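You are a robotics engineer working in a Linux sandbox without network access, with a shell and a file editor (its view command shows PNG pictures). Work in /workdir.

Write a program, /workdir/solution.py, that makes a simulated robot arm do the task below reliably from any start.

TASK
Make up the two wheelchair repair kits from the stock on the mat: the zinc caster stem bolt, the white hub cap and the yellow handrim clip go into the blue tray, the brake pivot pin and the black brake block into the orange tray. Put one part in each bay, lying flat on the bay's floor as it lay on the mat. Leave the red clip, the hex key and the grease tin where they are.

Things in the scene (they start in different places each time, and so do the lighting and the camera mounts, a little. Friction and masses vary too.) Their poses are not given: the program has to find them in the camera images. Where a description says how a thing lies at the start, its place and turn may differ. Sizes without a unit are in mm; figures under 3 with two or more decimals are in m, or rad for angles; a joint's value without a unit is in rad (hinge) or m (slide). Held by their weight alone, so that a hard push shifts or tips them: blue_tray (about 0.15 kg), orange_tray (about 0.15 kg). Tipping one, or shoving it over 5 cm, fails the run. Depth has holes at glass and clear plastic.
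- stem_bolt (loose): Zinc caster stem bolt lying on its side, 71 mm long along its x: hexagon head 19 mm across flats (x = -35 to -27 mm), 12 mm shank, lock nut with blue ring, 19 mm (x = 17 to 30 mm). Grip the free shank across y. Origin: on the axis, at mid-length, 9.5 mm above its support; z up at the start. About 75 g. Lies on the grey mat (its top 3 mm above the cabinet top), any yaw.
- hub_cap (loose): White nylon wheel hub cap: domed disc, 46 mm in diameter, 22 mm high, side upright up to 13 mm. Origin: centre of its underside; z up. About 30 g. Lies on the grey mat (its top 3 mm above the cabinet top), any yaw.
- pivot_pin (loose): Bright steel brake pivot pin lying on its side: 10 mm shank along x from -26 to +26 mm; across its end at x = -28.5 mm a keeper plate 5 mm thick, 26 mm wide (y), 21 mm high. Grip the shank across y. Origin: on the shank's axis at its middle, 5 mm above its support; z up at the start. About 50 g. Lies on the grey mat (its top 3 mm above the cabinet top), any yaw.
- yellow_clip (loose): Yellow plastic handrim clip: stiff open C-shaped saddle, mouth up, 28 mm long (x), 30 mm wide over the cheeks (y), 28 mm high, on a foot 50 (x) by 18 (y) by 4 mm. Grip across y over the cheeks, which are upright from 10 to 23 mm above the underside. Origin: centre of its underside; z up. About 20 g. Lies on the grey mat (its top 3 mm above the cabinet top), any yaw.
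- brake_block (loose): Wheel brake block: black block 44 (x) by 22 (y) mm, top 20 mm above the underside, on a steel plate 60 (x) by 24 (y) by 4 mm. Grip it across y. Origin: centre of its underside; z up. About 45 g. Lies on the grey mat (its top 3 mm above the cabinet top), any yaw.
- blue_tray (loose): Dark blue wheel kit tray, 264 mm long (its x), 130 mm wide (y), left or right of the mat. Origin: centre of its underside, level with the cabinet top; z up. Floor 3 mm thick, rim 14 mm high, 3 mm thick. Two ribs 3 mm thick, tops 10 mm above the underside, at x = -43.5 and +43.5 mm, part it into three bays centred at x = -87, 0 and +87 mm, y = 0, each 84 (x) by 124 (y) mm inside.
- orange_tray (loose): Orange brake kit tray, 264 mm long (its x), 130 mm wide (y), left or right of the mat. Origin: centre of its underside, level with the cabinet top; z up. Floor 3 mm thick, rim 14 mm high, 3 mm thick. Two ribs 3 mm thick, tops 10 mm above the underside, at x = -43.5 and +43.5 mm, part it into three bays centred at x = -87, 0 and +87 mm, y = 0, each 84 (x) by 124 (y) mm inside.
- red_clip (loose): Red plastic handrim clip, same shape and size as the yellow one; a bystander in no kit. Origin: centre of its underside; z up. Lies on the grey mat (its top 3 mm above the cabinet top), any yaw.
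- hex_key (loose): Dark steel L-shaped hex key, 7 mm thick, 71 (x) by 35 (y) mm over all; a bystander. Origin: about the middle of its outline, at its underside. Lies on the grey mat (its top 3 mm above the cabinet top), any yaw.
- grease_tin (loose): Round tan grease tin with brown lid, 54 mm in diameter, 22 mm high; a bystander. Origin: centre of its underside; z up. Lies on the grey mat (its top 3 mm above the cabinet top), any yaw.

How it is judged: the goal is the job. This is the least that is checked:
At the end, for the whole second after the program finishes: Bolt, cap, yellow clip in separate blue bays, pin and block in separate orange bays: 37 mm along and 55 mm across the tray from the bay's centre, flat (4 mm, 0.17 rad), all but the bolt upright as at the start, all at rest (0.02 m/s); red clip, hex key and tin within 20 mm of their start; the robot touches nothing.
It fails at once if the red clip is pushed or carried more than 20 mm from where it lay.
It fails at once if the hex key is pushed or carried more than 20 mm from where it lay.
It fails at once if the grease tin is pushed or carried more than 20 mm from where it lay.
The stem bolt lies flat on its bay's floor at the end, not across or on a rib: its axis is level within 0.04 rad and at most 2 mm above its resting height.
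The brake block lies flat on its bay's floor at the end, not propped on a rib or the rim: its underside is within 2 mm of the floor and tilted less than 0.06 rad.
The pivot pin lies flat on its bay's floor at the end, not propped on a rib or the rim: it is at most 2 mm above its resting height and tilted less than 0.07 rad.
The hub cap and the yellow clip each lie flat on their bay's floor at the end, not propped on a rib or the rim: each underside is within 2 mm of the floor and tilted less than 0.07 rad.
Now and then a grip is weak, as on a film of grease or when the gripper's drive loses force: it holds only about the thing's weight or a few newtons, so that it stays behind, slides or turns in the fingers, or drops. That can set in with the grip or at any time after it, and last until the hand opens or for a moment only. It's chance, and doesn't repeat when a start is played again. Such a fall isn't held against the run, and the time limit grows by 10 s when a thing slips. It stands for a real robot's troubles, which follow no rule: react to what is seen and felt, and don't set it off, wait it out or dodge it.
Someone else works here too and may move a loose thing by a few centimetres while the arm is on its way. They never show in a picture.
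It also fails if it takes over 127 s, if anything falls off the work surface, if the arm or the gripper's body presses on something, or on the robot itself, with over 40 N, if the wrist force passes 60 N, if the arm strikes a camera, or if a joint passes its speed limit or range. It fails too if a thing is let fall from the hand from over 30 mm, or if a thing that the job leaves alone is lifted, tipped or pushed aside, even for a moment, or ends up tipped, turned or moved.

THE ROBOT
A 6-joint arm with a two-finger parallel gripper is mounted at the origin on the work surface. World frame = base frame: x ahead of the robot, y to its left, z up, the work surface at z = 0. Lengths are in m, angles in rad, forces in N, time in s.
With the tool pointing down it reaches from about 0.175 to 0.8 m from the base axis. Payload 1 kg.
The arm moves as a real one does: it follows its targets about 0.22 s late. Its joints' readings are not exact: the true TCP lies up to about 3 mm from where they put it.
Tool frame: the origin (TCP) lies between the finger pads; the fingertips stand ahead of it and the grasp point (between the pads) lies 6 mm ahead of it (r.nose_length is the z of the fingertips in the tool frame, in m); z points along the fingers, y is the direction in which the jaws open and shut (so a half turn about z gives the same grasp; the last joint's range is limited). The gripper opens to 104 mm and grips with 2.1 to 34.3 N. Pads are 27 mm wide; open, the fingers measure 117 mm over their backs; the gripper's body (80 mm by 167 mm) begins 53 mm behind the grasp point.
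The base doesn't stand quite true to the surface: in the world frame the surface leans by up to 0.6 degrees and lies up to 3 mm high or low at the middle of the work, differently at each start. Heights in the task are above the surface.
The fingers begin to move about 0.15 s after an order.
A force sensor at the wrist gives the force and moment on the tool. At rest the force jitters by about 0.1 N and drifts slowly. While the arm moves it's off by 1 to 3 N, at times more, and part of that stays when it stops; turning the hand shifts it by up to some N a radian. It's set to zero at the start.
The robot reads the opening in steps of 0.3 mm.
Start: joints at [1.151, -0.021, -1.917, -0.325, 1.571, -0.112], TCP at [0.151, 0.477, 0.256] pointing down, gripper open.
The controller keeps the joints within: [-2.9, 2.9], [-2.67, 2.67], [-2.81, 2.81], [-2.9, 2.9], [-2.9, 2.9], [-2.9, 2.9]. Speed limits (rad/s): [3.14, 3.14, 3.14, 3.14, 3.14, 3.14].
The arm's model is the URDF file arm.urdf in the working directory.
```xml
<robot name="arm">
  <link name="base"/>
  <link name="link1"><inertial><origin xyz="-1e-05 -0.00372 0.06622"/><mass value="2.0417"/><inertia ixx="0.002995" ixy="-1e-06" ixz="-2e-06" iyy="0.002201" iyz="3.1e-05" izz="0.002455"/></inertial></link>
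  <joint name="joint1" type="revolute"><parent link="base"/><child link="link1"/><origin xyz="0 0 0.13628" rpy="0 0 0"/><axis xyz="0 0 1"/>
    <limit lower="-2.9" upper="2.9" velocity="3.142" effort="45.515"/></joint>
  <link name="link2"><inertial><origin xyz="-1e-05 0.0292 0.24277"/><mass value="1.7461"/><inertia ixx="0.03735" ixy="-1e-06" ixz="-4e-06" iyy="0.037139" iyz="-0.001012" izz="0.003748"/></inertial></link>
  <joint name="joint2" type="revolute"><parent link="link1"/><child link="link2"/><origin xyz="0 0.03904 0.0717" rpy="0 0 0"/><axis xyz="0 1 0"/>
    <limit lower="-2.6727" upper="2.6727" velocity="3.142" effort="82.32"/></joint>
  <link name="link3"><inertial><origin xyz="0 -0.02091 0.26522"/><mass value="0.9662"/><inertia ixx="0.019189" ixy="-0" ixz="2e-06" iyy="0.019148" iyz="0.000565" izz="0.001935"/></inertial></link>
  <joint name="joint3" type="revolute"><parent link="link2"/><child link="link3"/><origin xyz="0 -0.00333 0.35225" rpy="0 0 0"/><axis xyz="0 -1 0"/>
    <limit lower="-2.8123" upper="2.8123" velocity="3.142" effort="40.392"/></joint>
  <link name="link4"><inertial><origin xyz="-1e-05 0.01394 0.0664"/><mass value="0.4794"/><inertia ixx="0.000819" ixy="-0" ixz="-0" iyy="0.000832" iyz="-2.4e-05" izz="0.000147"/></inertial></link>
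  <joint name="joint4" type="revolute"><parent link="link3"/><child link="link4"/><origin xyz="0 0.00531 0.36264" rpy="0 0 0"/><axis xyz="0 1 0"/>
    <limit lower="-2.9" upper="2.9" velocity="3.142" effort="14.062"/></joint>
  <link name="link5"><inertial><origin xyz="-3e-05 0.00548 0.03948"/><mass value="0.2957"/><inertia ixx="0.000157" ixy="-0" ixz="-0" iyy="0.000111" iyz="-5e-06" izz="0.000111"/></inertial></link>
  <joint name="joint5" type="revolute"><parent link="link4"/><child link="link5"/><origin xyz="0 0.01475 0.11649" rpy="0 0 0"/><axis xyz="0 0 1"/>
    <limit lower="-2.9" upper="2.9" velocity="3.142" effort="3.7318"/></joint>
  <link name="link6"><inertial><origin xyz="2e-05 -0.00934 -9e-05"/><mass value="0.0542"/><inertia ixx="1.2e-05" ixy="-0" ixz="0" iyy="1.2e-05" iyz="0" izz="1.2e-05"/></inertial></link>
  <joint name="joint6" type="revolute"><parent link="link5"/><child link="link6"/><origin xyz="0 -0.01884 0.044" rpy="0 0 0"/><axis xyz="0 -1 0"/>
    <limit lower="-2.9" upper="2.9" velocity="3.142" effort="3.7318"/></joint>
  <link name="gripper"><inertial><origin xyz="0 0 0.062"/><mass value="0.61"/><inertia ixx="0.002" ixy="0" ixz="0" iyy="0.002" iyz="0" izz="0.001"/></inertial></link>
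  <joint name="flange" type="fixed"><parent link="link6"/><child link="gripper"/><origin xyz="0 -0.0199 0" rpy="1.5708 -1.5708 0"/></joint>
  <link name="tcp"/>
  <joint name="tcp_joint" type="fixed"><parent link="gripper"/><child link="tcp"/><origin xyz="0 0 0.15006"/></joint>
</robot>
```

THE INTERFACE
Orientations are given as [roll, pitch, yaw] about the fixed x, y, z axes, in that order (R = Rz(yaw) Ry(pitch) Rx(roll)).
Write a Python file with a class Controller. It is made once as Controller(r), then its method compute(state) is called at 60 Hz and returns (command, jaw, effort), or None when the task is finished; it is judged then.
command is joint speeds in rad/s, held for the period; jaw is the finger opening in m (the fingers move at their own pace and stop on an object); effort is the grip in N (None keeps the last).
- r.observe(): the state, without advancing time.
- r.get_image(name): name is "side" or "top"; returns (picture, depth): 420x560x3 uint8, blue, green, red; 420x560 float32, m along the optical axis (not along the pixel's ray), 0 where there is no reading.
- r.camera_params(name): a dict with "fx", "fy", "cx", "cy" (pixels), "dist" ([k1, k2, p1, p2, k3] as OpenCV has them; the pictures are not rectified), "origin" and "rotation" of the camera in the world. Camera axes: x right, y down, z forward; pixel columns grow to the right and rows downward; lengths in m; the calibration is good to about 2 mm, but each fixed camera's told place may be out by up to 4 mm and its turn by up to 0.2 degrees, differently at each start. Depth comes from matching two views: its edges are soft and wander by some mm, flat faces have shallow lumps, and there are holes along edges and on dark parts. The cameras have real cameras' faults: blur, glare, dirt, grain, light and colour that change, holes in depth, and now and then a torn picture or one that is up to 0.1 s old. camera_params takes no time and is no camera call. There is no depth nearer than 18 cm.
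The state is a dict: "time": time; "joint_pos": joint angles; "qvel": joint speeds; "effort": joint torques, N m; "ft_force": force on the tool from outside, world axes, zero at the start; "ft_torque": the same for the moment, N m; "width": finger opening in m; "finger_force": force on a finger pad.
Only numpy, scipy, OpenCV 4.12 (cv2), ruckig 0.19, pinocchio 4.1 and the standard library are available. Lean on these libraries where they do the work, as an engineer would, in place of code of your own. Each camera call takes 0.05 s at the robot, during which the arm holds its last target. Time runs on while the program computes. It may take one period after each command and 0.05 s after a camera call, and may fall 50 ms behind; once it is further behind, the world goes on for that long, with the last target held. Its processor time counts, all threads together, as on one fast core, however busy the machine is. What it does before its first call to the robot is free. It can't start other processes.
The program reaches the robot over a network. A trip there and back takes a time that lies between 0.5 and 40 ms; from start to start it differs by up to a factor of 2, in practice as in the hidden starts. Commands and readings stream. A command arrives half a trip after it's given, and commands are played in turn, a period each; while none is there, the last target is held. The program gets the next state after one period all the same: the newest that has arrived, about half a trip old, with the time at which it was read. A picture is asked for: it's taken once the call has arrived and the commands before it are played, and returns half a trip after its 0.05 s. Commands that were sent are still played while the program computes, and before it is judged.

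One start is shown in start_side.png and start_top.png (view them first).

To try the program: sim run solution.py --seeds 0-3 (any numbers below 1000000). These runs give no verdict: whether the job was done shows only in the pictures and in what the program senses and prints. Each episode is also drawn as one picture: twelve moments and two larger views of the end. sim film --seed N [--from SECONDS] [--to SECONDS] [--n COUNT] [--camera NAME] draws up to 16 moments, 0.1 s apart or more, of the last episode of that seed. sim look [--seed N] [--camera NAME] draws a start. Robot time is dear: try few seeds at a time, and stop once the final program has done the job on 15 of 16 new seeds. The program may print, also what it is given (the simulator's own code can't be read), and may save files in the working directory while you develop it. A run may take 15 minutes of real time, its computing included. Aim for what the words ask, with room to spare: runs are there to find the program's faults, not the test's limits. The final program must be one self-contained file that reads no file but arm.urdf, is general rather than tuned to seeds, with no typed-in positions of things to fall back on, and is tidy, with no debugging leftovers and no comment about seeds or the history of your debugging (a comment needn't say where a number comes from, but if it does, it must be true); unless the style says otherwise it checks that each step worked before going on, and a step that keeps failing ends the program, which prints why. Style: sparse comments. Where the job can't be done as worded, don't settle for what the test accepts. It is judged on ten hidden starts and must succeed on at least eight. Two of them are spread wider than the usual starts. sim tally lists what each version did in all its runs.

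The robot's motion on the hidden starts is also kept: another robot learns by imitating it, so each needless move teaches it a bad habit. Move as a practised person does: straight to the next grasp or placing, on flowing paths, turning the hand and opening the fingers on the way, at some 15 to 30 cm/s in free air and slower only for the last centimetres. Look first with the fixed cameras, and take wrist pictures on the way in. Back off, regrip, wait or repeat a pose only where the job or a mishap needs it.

View /workdir/start_side.png

View /workdir/start_top.png

```bash
cd /workdir; ls -la; cat arm.urdf; sim --help; nproc; python3 --version
```

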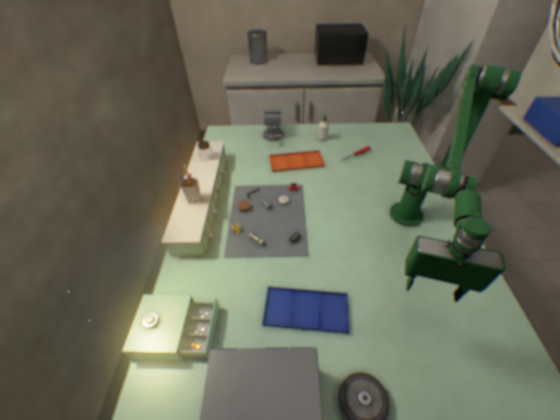

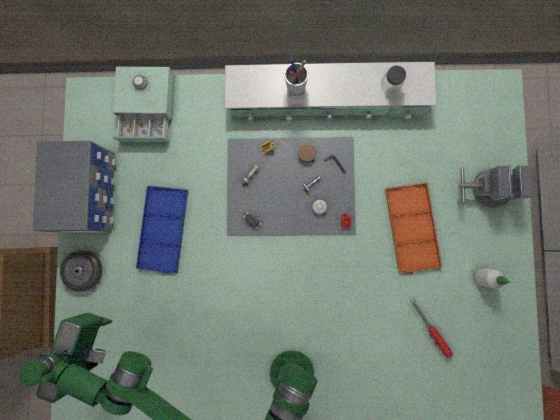

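```text
total 652
drwxr-xr-x  3 agent agent   4096 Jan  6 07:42 .
drwxr-xr-x 23 root  root    4096 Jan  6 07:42 ..
-rw-r--r--  1 agent agent   3043 Jan  1  1970 arm.urdf
drwxr-xr-x  2 agent agent   4096 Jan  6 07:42 pics
-rw-r--r--  1 agent agent 237571 Jan  1  1970 start_side.png
-rw-r--r--  1 agent agent 409055 Jan  1  1970 start_top.png
<robot name="arm">
  <link name="base"/>
  <link name="link1"><inertial><origin xyz="-1e-05 -0.00372 0.06622"/><mass value="2.0417"/><inertia ixx="0.002995" ixy="-1e-06" ixz="-2e-06" iyy="0.002201" iyz="3.1e-05" izz="0.002455"/></inertial></link>
  <joint name="joint1" type="revolute"><parent link="base"/><child link="link1"/><origin xyz="0 0 0.13628" rpy="0 0 0"/><axis xyz="0 0 1"/>
    <limit lower="-2.9" upper="2.9" velocity="3.142" effort="45.515"/></joint>
  <link name="link2"><inertial><origin xyz="-1e-05 0.0292 0.24277"/><mass value="1.7461"/><inertia ixx="0.03735" ixy="-1e-06" ixz="-4e-06" iyy="0.037139" iyz="-0.001012" izz="0.003748"/></inertial></link>
  <joint name="joint2" type="revolute"><parent link="link1"/><child link="link2"/><origin xyz="0 0.03904 0.0717" rpy="0 0 0"/><axis xyz="0 1 0"/>
    <limit lower="-2.6727" upper="2.6727" velocity="3.142" effort="82.32"/></joint>
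  <link name="link3"><inertial><origin xyz="0 -0.02091 0.26522"/><mass value="0.9662"/><inertia ixx="0.019189" ixy="-0" ixz="2e-06" iyy="0.019148" iyz="0.000565" izz="0.001935"/></inertial></link>
  <joint name="joint3" type="revolute"><parent link="link2"/><child link="link3"/><origin xyz="0 -0.00333 0.35225" rpy="0 0 0"/><axis xyz="0 -1 0"/>
    <limit lower="-2.8123" upper="2.8123" velocity="3.142" effort="40.392"/></joint>
  <link name="link4"><inertial><origin xyz="-1e-05 0.01394 0.0664"/><mass value="0.4794"/><inertia ixx="0.000819" ixy="-0" ixz="-0" iyy="0.000832" iyz="-2.4e-05" izz="0.000147"/></inertial></link>
  <joint name="joint4" type="revolute"><parent link="link3"/><child link="link4"/><origin xyz="0 0.00531 0.36264" rpy="0 0 0"/><axis xyz="0 1 0"/>
    <limit lower="-2.9" upper="2.9" velocity="3.142" effort="14.062"/></joint>
  <link name="link5"><inertial><origin xyz="-3e-05 0.00548 0.03948"/><mass value="0.2957"/><inertia ixx="0.000157" ixy="-0" ixz="-0" iyy="0.000111" iyz="-5e-06" izz="0.000111"/></inertial></link>
  <joint name="joint5" type="revolute"><parent link="link4"/><child link="link5"/><origin xyz="0 0.01475 0.11649" rpy="0 0 0"/><axis xyz="0 0 1"/>
    <limit lower="-2.9" upper="2.9" velocity="3.142" effort="3.7318"/></joint>
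  <link name="link6"><inertial><origin xyz="2e-05 -0.00934 -9e-05"/><mass value="0.0542"/><inertia ixx="1.2e-05" ixy="-0" ixz="0" iyy="1.2e-05" iyz="0" izz="1.2e-05"/></inertial></link>
  <joint name="joint6" type="revolute"><parent link="link5"/><child link="link6"/><origin xyz="0 -0.01884 0.044" rpy="0 0 0"/><axis xyz="0 -1 0"/>
    <limit lower="-2.9" upper="2.9" velocity="3.142" effort="3.7318"/></joint>
  <link name="gripper"><inertial><origin xyz="0 0 0.062"/><mass value="0.61"/><inertia ixx="0.002" ixy="0" ixz="0" iyy="0.002" iyz="0" izz="0.001"/></inertial></link>
  <joint name="flange" type="fixed"><parent link="link6"/><child link="gripper"/><origin xyz="0 -0.0199 0" rpy="1.5708 -1.5708 0"/></joint>
  <link name="tcp"/>
  <joint name="tcp_joint" type="fixed"><parent link="gripper"/><child link="tcp"/><origin xyz="0 0 0.15006"/></joint>
</robot>usage: sim [-h] {run,look,film,tally} ...

positional arguments:
  {run,look,film,tally}

options:
  -h, --help            show this help message and exit
4
Python 3.13.15
```

```bash
cd /workdir; ls -la pics; for c in run look film tally; do sim $c --help; done; python3 -c "import matplotlib; print(matplotlib.__version__)"; pip list 2>/dev/null
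```

```text
total 8
drwxr-xr-x 2 agent agent 4096 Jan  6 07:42 .
drwxr-xr-x 3 agent agent 4096 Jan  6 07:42 ..
usage: sim run [-h] [--seeds SEEDS] [--film] program

positional arguments:
  program

options:
  -h, --help     show this help message and exit
  --seeds SEEDS
  --film
usage: sim look [-h] [--seed SEED] [--camera CAMERA]

options:
  -h, --help       show this help message and exit
  --seed SEED
  --camera CAMERA
usage: sim film [-h] [--seed SEED] [--from START] [--to STOP] [--n N]
                [--camera CAMERA]

options:
  -h, --help       show this help message and exit
  --seed SEED
  --from START
  --to STOP
  --n N
  --camera CAMERA
usage: sim tally [-h] [program]

positional arguments:
  program

options:
  -h, --help  show this help message and exit
Traceback (most recent call last):
  File "<string>", line 1, in <module>
    import matplotlib; print(matplotlib.__version__)
    ^^^^^^^^^^^^^^^^^
ModuleNotFoundError: No module named 'matplotlib'
```

```bash
cd /workdir; mkdir -p dev data; cat > dev/capture.py <<'E'
import numpy as np, pickle, time, os
class Controller:
    def __init__(s, r):
        s.r=r
        d={'top':[], 'side':[], 't':[]}
        print([a for a in dir(r) if not a.startswith('_')], r.nose_length)
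        d['state']=r.observe()
        for n in ('top','side'): d[n+'_p']=r.camera_params(n)
        for i in range(6):
            for n in ('top','side'):
                d[n].append(r.get_image(n)); d['t'].append(r.observe()['time'])
        f='data/cap_%d.pkl'%(time.time()*1000)
        pickle.dump(d,open(f,'wb'))
        print(f, d['state'], d['top_p'], d['side_p'], d['t'])
    def compute(s, st): return None
E
sim run dev/capture.py --seeds 0-3; ls data pics
```

```text
seed 0: ran (1.92 s)
  peaks (forces smoothed over 0.04 s; joint_speed as a share of its limit): {'wrist_N': 0.01, 'joint_speed': 0.0}
  printed:
    ['Unreachable', 'camera_params', 'get_image', 'nose_length', 'observe'] 0.017
    data/cap_1799221557252.pkl {'time': 0.0, 'joint_pos': array([ 1.15156978, -0.02057263, -1.91653056, -0.32013003,  1.57238352,
           -0.11188018]), 'qvel': array([ 1.60076892e-03, -1.16353600e-03, -2.97339883e-03, -1.24971765e-03,
           -2.16086598e-03, -3.78410666e-05]), 'effort': array([-5.00121773e-03, -1.06167211e+01,  1.01327881e+01, -1.85236405e+00,
           -4.45653682e-03,  3.89583747e-03]), 'ft_force': array([0., 0., 0.]), 'ft_torque': array([-3.49251385e-05, -4.91407856e-04,  2.97257723e-04]), 'finger_force': 0.0, 'width': 0.103846} {'fx': 381.2375, 'fy': 380.76500000000004, 'cx': 283.7525, 'cy': 210.59375, 'dist': array([-0.05472,  0.05893, -0.00073,  0.0007 , -0.01938]), 'origin': array([ 0.38725104, -0.01269583,  1.17804428]), 'rotation': array([-3.0313952 ,  0.00339573, -1.57671469])} {'fx': 292.25, 'fy': 292.25, 'cx': 284.25, 'cy': 210.75, 'dist': array([-0.0207,  0.    ,  0.    ,  0.    ,  0.    ]), 'origin': array([0.50085694, 0.79594556, 0.85449907]), 'rotation': array([-2.3599412 , -0.01412379, -3.11001234])} [0.05, 0.1, 0.1583, 0.2083, 0.2583, 0.3083, 0.3583, 0.4083, 0.4667, 0.5167, 0.5667, 0.6167]
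seed 1: ran (1.91 s)
  peaks (forces smoothed over 0.04 s; joint_speed as a share of its limit): {'wrist_N': 0.02, 'joint_speed': 0.0}
  printed:
    ['Unreachable', 'camera_params', 'get_image', 'nose_length', 'observe'] 0.017
    data/cap_1799221557805.pkl {'time': 0.0, 'joint_pos': array([ 1.15332297, -0.01915972, -1.91654947, -0.32008902,  1.57246541,
           -0.1118432 ]), 'qvel': array([-0.00069718,  0.00055186, -0.00202894,  0.00015337,  0.00267453,
            0.00287007]), 'effort': array([-8.09521234e-02, -8.48773526e+00,  1.01625117e+01, -1.85868732e+00,
           -4.69294304e-03,  8.96992100e-03]), 'ft_force': array([0., 0., 0.]), 'ft_torque': array([0.0056957 , 0.00379691, 0.0021462 ]), 'finger_force': 0.0, 'width': 0.103846} {'fx': 381.2375, 'fy': 380.76500000000004, 'cx': 283.7525, 'cy': 210.59375, 'dist': array([-0.05472,  0.05893, -0.00073,  0.0007 , -0.01938]), 'origin': array([0.38194387, 0.00433603, 1.19899917]), 'rotation': array([-3.03029730e+00,  1.08875182e-03, -1.59093855e+00])} {'fx': 292.25, 'fy': 292.25, 'cx': 284.25, 'cy': 210.75, 'dist': array([-0.0207,  0.    ,  0.    ,  0.    ,  0.    ]), 'origin': array([0.5073545 , 0.81569836, 0.86101049]), 'rotation': array([-2.3615671 ,  0.00750045,  3.13910684])} [0.05, 0.1, 0.15, 0.2, 0.2583, 0.3083, 0.3583, 0.4083, 0.4583, 0.5083, 0.5583, 0.6083]
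seed 2: ran (1.92 s)
  peaks (forces smoothed over 0.04 s; joint_speed as a share of its limit): {'wrist_N': 0.01, 'joint_speed': 0.0}
  printed:
    ['Unreachable', 'camera_params', 'get_image', 'nose_length', 'observe'] 0.017
    data/cap_1799221557406.pkl {'time': 0.0, 'joint_pos': array([ 1.1511919 , -0.02055845, -1.91654179, -0.32013379,  1.5723677 ,
           -0.11183446]), 'qvel': array([-0.00089766, -0.0015293 ,  0.00187559,  0.00126172,  0.00177227,
           -0.00231271]), 'effort': array([ 9.89307704e-03, -1.06592930e+01,  1.01258826e+01, -1.85137489e+00,
           -2.82889039e-03, -6.95157247e-03]), 'ft_force': array([0., 0., 0.]), 'ft_torque': array([-8.74354031e-05,  8.27460261e-04,  6.23982365e-04]), 'finger_force': 0.0, 'width': 0.103846} {'fx': 381.2375, 'fy': 380.76500000000004, 'cx': 283.7525, 'cy': 210.59375, 'dist': array([-0.05472,  0.05893, -0.00073,  0.0007 , -0.01938]), 'origin': array([0.37957893, 0.01325976, 1.20042258]), 'rotation': array([-3.02589839, -0.02005612, -1.55596714])} {'fx': 292.25, 'fy': 292.25, 'cx': 284.25, 'cy': 210.75, 'dist': array([-0.0207,  0.    ,  0.    ,  0.    ,  0.    ]), 'origin': array([0.49438662, 0.81178295, 0.88799625]), 'rotation': array([-2.36969724e+00, -9.66432431e-04, -3.09996022e+00])} [0.05, 0.1, 0.15, 0.2083, 0.2583, 0.3083, 0.3583, 0.4083, 0.4583, 0.5083, 0.5583, 0.6167]
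seed 3: ran (1.91 s)
  peaks (forces smoothed over 0.04 s; joint_speed as a share of its limit): {'wrist_N': 0.01, 'joint_speed': 0.0}
  printed:
    ['Unreachable', 'camera_params', 'get_image', 'nose_length', 'observe'] 0.017
    data/cap_1799221557127.pkl {'time': 0.0, 'joint_pos': array([ 1.14909004, -0.02056054, -1.91655651, -0.32013392,  1.56908667,
           -0.11192492]), 'qvel': array([-0.00147461,  0.00130542,  0.0005615 ,  0.00144897, -0.00150035,
           -0.00146453]), 'effort': array([ 9.63084757e-02, -1.06695061e+01,  1.01245910e+01, -1.84105010e+00,
            2.81644045e-02, -1.26173410e-03]), 'ft_force': array([0., 0., 0.]), 'ft_torque': array([-0.00448391,  0.0007023 ,  0.00341819]), 'finger_force': 0.0, 'width': 0.103846} {'fx': 381.2375, 'fy': 380.76500000000004, 'cx': 283.7525, 'cy': 210.59375, 'dist': array([-0.05472,  0.05893, -0.00073,  0.0007 , -0.01938]), 'origin': array([0.38303722, 0.00121176, 1.19894937]), 'rotation': array([-3.04666753,  0.01190469, -1.54740889])} {'fx': 292.25, 'fy': 292.25, 'cx': 284.25, 'cy': 210.75, 'dist': array([-0.0207,  0.    ,  0.    ,  0.    ,  0.    ]), 'origin': array([0.47189355, 0.82018886, 0.84685529]), 'rotation': array([-2.32987616e+00,  3.06420968e-03, -3.11228363e+00])} [0.05, 0.1, 0.15, 0.2, 0.2583, 0.3083, 0.3583, 0.4083, 0.4583, 0.5083, 0.5583, 0.6083]
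4 run
data:
cap_1799221557127.pkl
cap_1799221557252.pkl
cap_1799221557406.pkl
cap_1799221557805.pkl

pics:
```

```bash
cd /workdir; mv data/cap_1799221557252.pkl data/s0.pkl; mv data/cap_1799221557805.pkl data/s1.pkl; mv data/cap_1799221557406.pkl data/s2.pkl; mv data/cap_1799221557127.pkl data/s3.pkl
cat > dev/v1.py <<'E'
import pickle,cv2,numpy as np
rows=[]
for s in range(4):
    d=pickle.load(open(f'data/s{s}.pkl','rb'))
    im=np.mean([a for a,b in d['top']],0).astype(np.uint8)
    D=np.array([b for a,b in d['top']]); m=(D>0).sum(0); dm=D.sum(0)/np.maximum(m,1)
    rows.append(im)
    sl=(slice(120,250),slice(210,375))
    up=lambda a: cv2.resize(a[sl],None,fx=5,fy=5,interpolation=cv2.INTER_CUBIC)
    def col(dm):
        yy,xx=np.mgrid[:420,:560]; A=np.c_[xx[sl].ravel(),yy[sl].ravel(),np.ones(xx[sl].size)]; z=dm[sl].ravel(); ok=z>0
        for i in range(4):
            c=np.linalg.lstsq(A[ok],z[ok],rcond=None)[0]; ok=(z>0)&(abs(A@c-z)<0.01/(i+1))
        h=c[0]*xx+c[1]*yy+c[2]-dm
        o=cv2.applyColorMap(np.clip((h+0.008)/0.04*255,0,255).astype(np.uint8),cv2.COLORMAP_JET); o[dm==0]=0
        return cv2.resize(o[sl],None,fx=5,fy=5,interpolation=cv2.INTER_NEAREST)
    cv2.imwrite(f'pics/z{s}.png',np.vstack([np.hstack([up(d['top'][0][0]),up(im)]),np.hstack([col(D[0]),col(dm)])]))
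cv2.imwrite('pics/tops.png',np.vstack([np.hstack(rows[:2]),np.hstack(rows[2:])]))
E
python3 dev/v1.py
```

View /workdir/pics/tops.png

View /workdir/pics/z0.png

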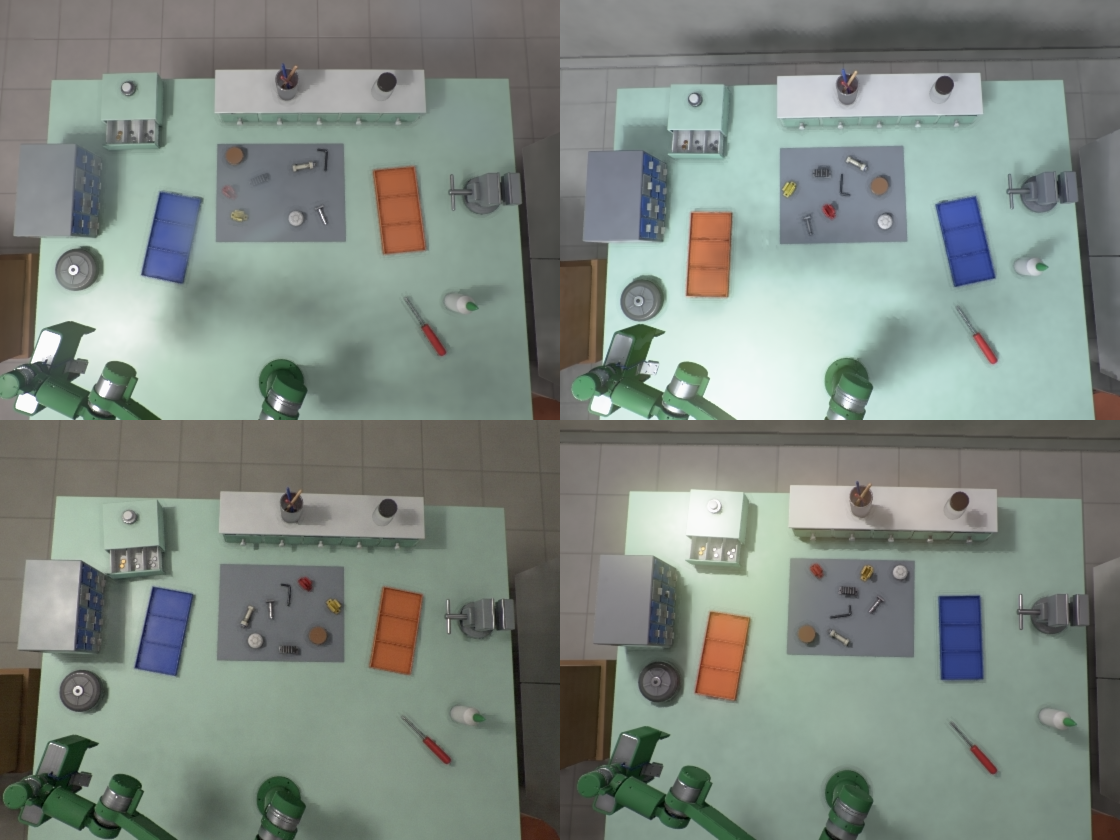

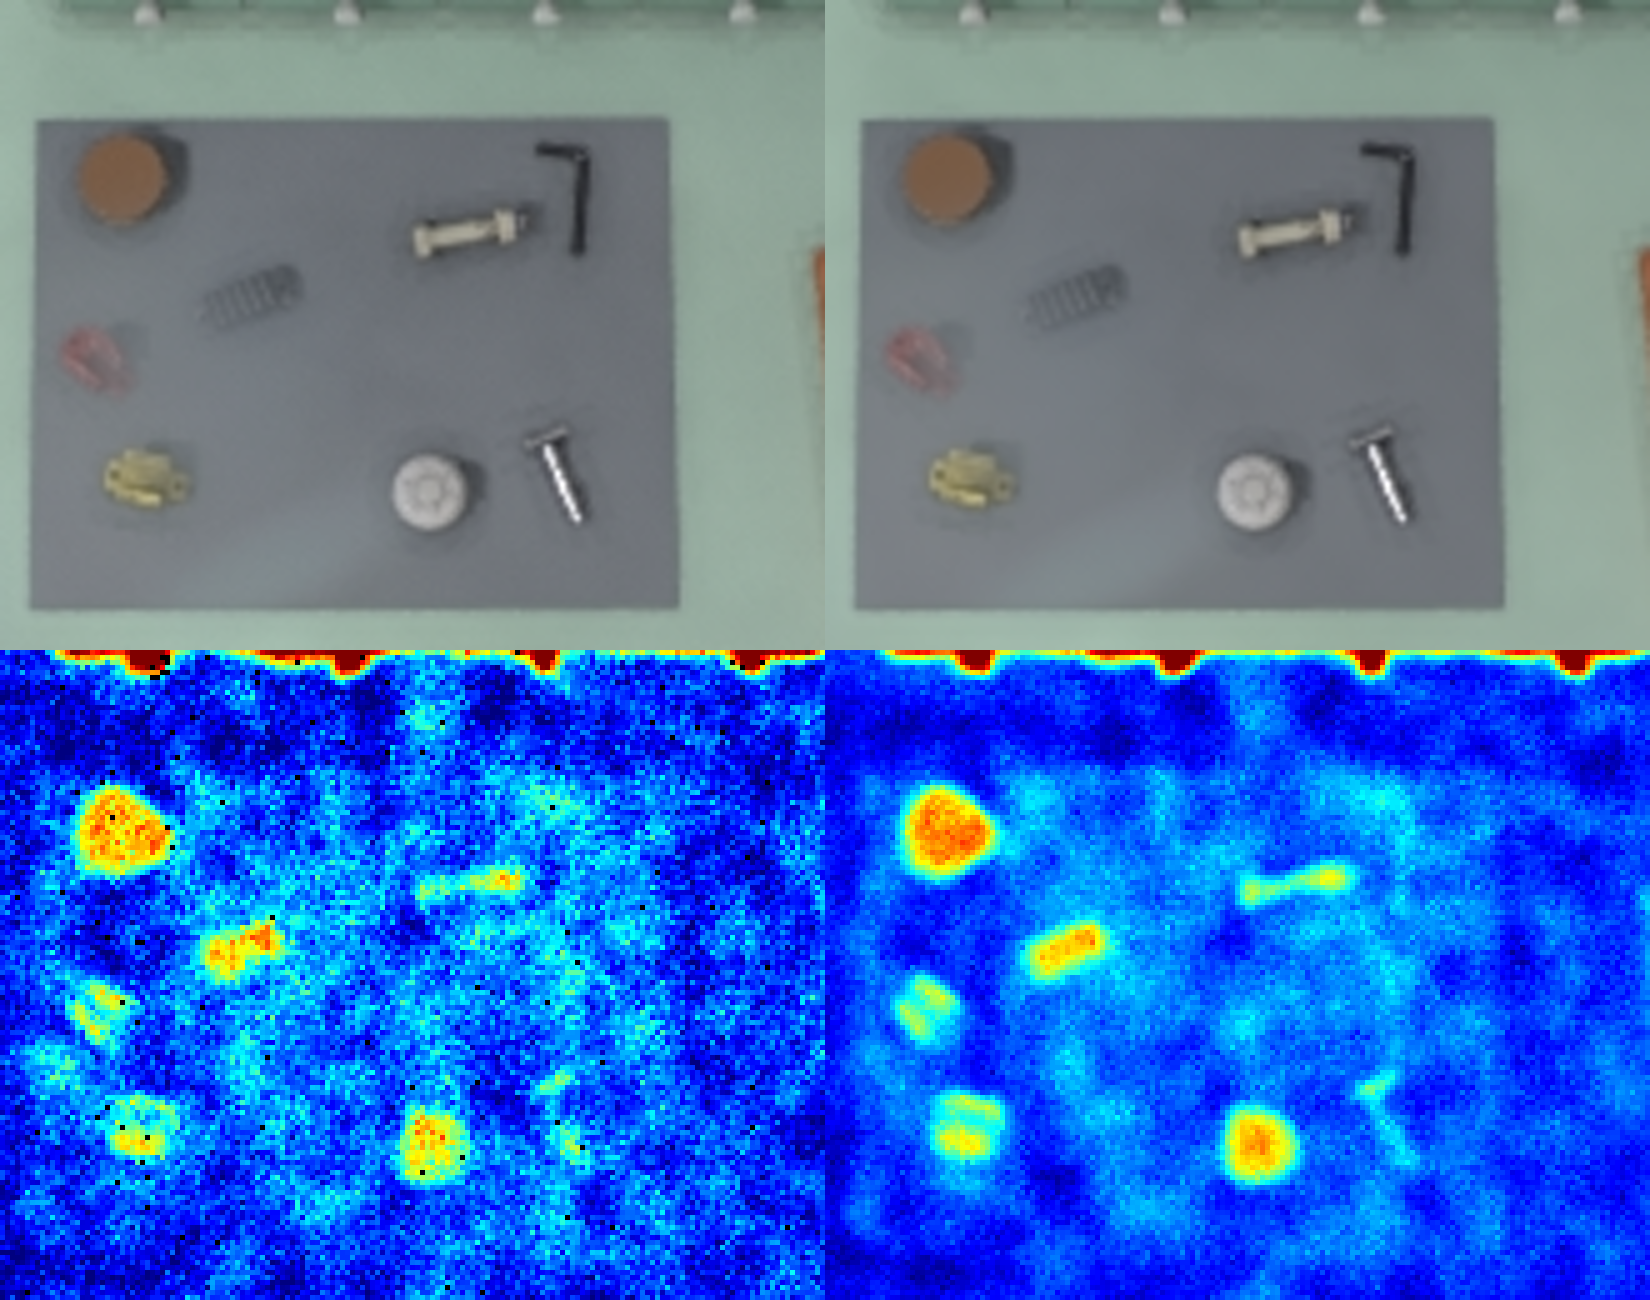

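```bash
cd /workdir; cat > dev/v2.py <<'E'
import pickle,cv2,numpy as np
from scipy.spatial.transform import Rotation as Ro
def proj(p,P):
    R=Ro.from_euler('xyz',p['rotation']).as_matrix(); c=(P-p['origin'])@R
    x,y=c[...,0]/c[...,2],c[...,1]/c[...,2]; k1,k2,p1,p2,k3=p['dist']; r=x*x+y*y; f=1+r*(k1+r*(k2+r*k3))
    return (p['fx']*(x*f+2*p1*x*y+p2*(r+2*x*x))+p['cx']).astype('f4'),(p['fy']*(y*f+p1*(r+2*y*y)+2*p2*x*y)+p['cy']).astype('f4')
def cloud(p,D):
    K=np.array([[p['fx'],0,p['cx']],[0,p['fy'],p['cy']],[0,0,1]]); v,u=np.mgrid[:420,:560]
    n=cv2.undistortPoints(np.c_[u.ravel(),v.ravel()].astype('f4')[:,None],K,p['dist']).reshape(420,560,2)
    R=Ro.from_euler('xyz',p['rotation']).as_matrix()
    return (np.dstack([n,np.ones((420,560))])*D[...,None])@R.T+p['origin']
if __name__=='__main__':
  rows=[]
  for s in range(4):
    d=pickle.load(open(f'data/s{s}.pkl','rb')); row=[]
    X,Y=np.meshgrid(np.arange(.74,.38,-.001),np.arange(.23,-.23,-.001),indexing='ij'); P=np.dstack([X,Y,0*X+.012])
    for n in ('top','side'):
        im=np.mean([a for a,b in d[n]],0).astype(np.uint8)
        D=np.array([b for a,b in d[n]]); m=(D>0).sum(0); dm=D.sum(0)/np.maximum(m,1)
        u,v=proj(d[n+'_p'],P); C=cloud(d[n+'_p'],dm)
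        h=cv2.remap(C[...,2].astype('f4'),u,v,1)
        print(s,n,np.median(h))
        row+=[cv2.remap(im,u,v,cv2.INTER_CUBIC),cv2.applyColorMap(np.clip((h-np.median(h)+0.008)/0.04*255,0,255).astype(np.uint8),cv2.COLORMAP_JET)]
    rows.append(np.hstack(row))
  cv2.imwrite('pics/o.png',np.vstack(rows))
E
python3 dev/v2.py
```

View /workdir/pics/o.png

```text
0 top 0.008934079
0 side 0.0038021556
1 top -0.0004323924
1 side 0.0032489868
2 top 0.0015898042
2 side -0.0013595053
3 top 0.003775475
3 side 0.004588522
```

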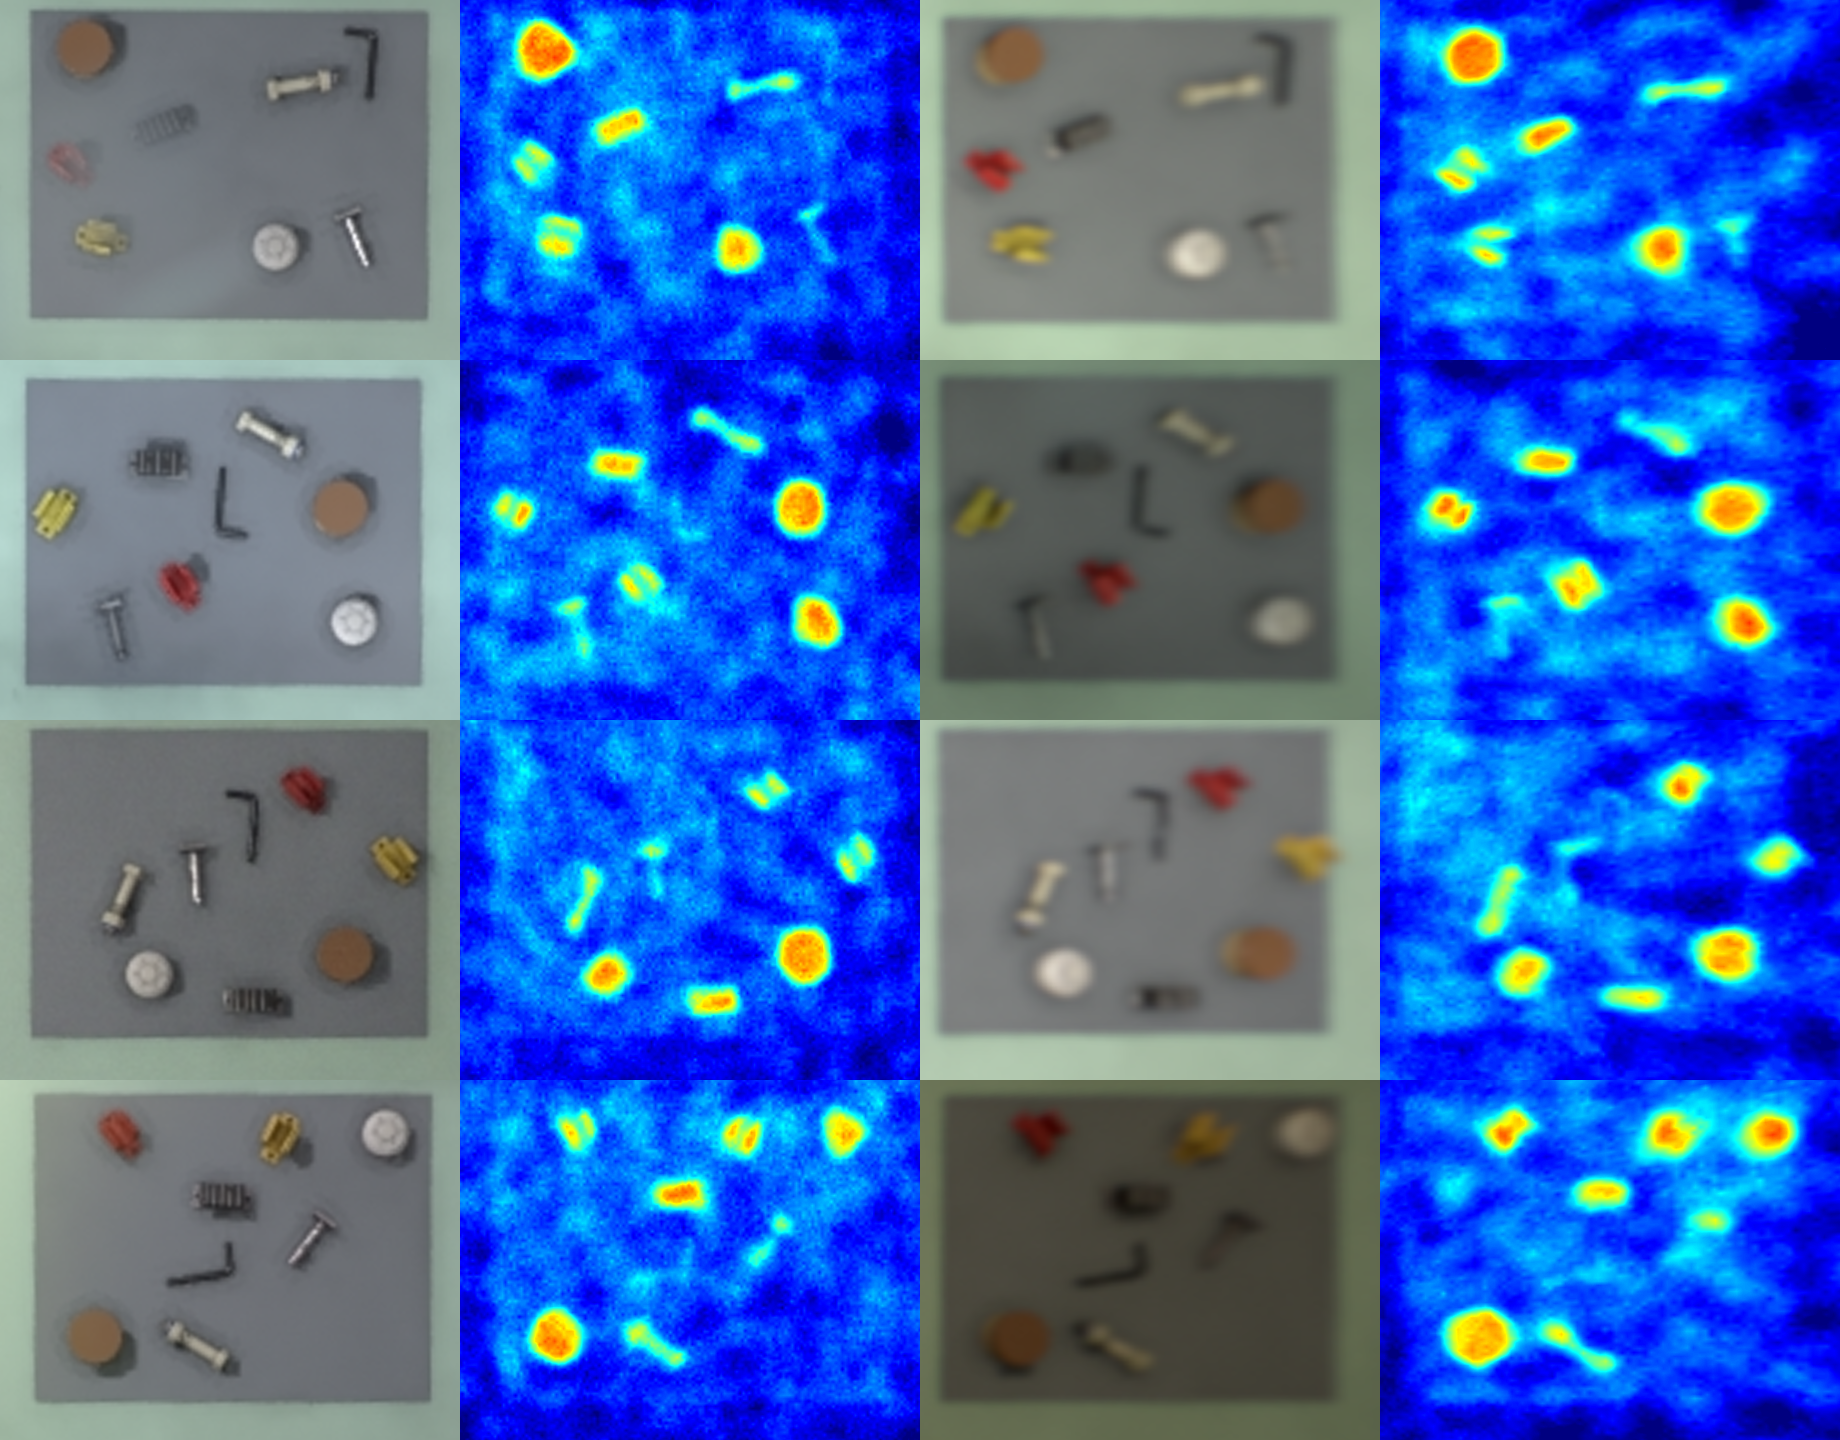

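```bash
cd /workdir; sed -i 's/print(\[a for.*$/pass/; s/print(f, d.*$/print(f)/; s/range(6)/range(4)/' dev/capture.py
cat > dev/cap.sh <<'E'
sim run dev/capture.py --seeds $1 | awk '/^seed/{s=$2; sub(":","",s)} /data\/cap/{print "mv "$1" data/s"s".pkl"}' | sh
E
sh dev/cap.sh 4-19; ls data
cat > dev/v3.py <<'E'
import sys; sys.path.insert(0,'dev')
from v2 import *
rows=[]
for s in range(20):
    d=pickle.load(open(f'data/s{s}.pkl','rb'))
    rows.append(np.mean([a for a,b in d['top']],0).astype(np.uint8)[50:340,40:520])
cv2.imwrite('pics/tops.png',np.vstack([np.hstack(rows[i:i+4]) for i in range(0,20,4)]))
d=pickle.load(open(f'data/s2.pkl','rb'))
out=np.zeros((500,750),'f4')
for n in ('top','side'):
    D=np.median([b for a,b in d[n]],0); C=cloud(d[n+'_p'],D)[D>0]
    i=((1.0-C[:,0])/.002).astype(int); j=((.75-C[:,1])/.002).astype(int); ok=(i>=0)&(i<500)&(j>=0)&(j<750)
    np.maximum.at(out,(i[ok],j[ok]),C[ok,2])
out=cv2.dilate(out,np.ones((2,2)))
o=cv2.resize(cv2.applyColorMap(np.clip(out/.25*255,0,255).astype('u1'),cv2.COLORMAP_JET),None,fx=2,fy=2,interpolation=0)
for x in np.arange(0,1,.1): cv2.line(o,(0,int((1-x)*1000)),(1500,int((1-x)*1000)),(255,255,255)); cv2.putText(o,'%.1f'%x,(0,int((1-x)*1000)),0,.5,(255,255,255))
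for y in np.arange(-.7,.75,.1): cv2.line(o,(int((.75-y)*1000),0),(int((.75-y)*1000),1000),(255,255,255));cv2.putText(o,'%.1f'%y,(int((.75-y)*1000),15),0,.5,(255,255,255))
cv2.imwrite('pics/h.png',o)
print(np.round(out[80:140:2,360]*1000))
E
python3 dev/v3.py
```

View /workdir/pics/tops.png

View /workdir/pics/h.png

```text
s0.pkl
s1.pkl
s10.pkl
s11.pkl
s12.pkl
s13.pkl
s14.pkl
s15.pkl
s16.pkl
s17.pkl
s18.pkl
s19.pkl
s2.pkl
s3.pkl
s4.pkl
s5.pkl
s6.pkl
s7.pkl
s8.pkl
s9.pkl
[90. 92. 94. 91. 90. 91. 92. 90. 91. 87. 70. 18.  0.  0.  0.  0.  0.  0.
  0.  0.  0.  0.  2.  3.  5.  5.  4.  3.  7.  4.]
```

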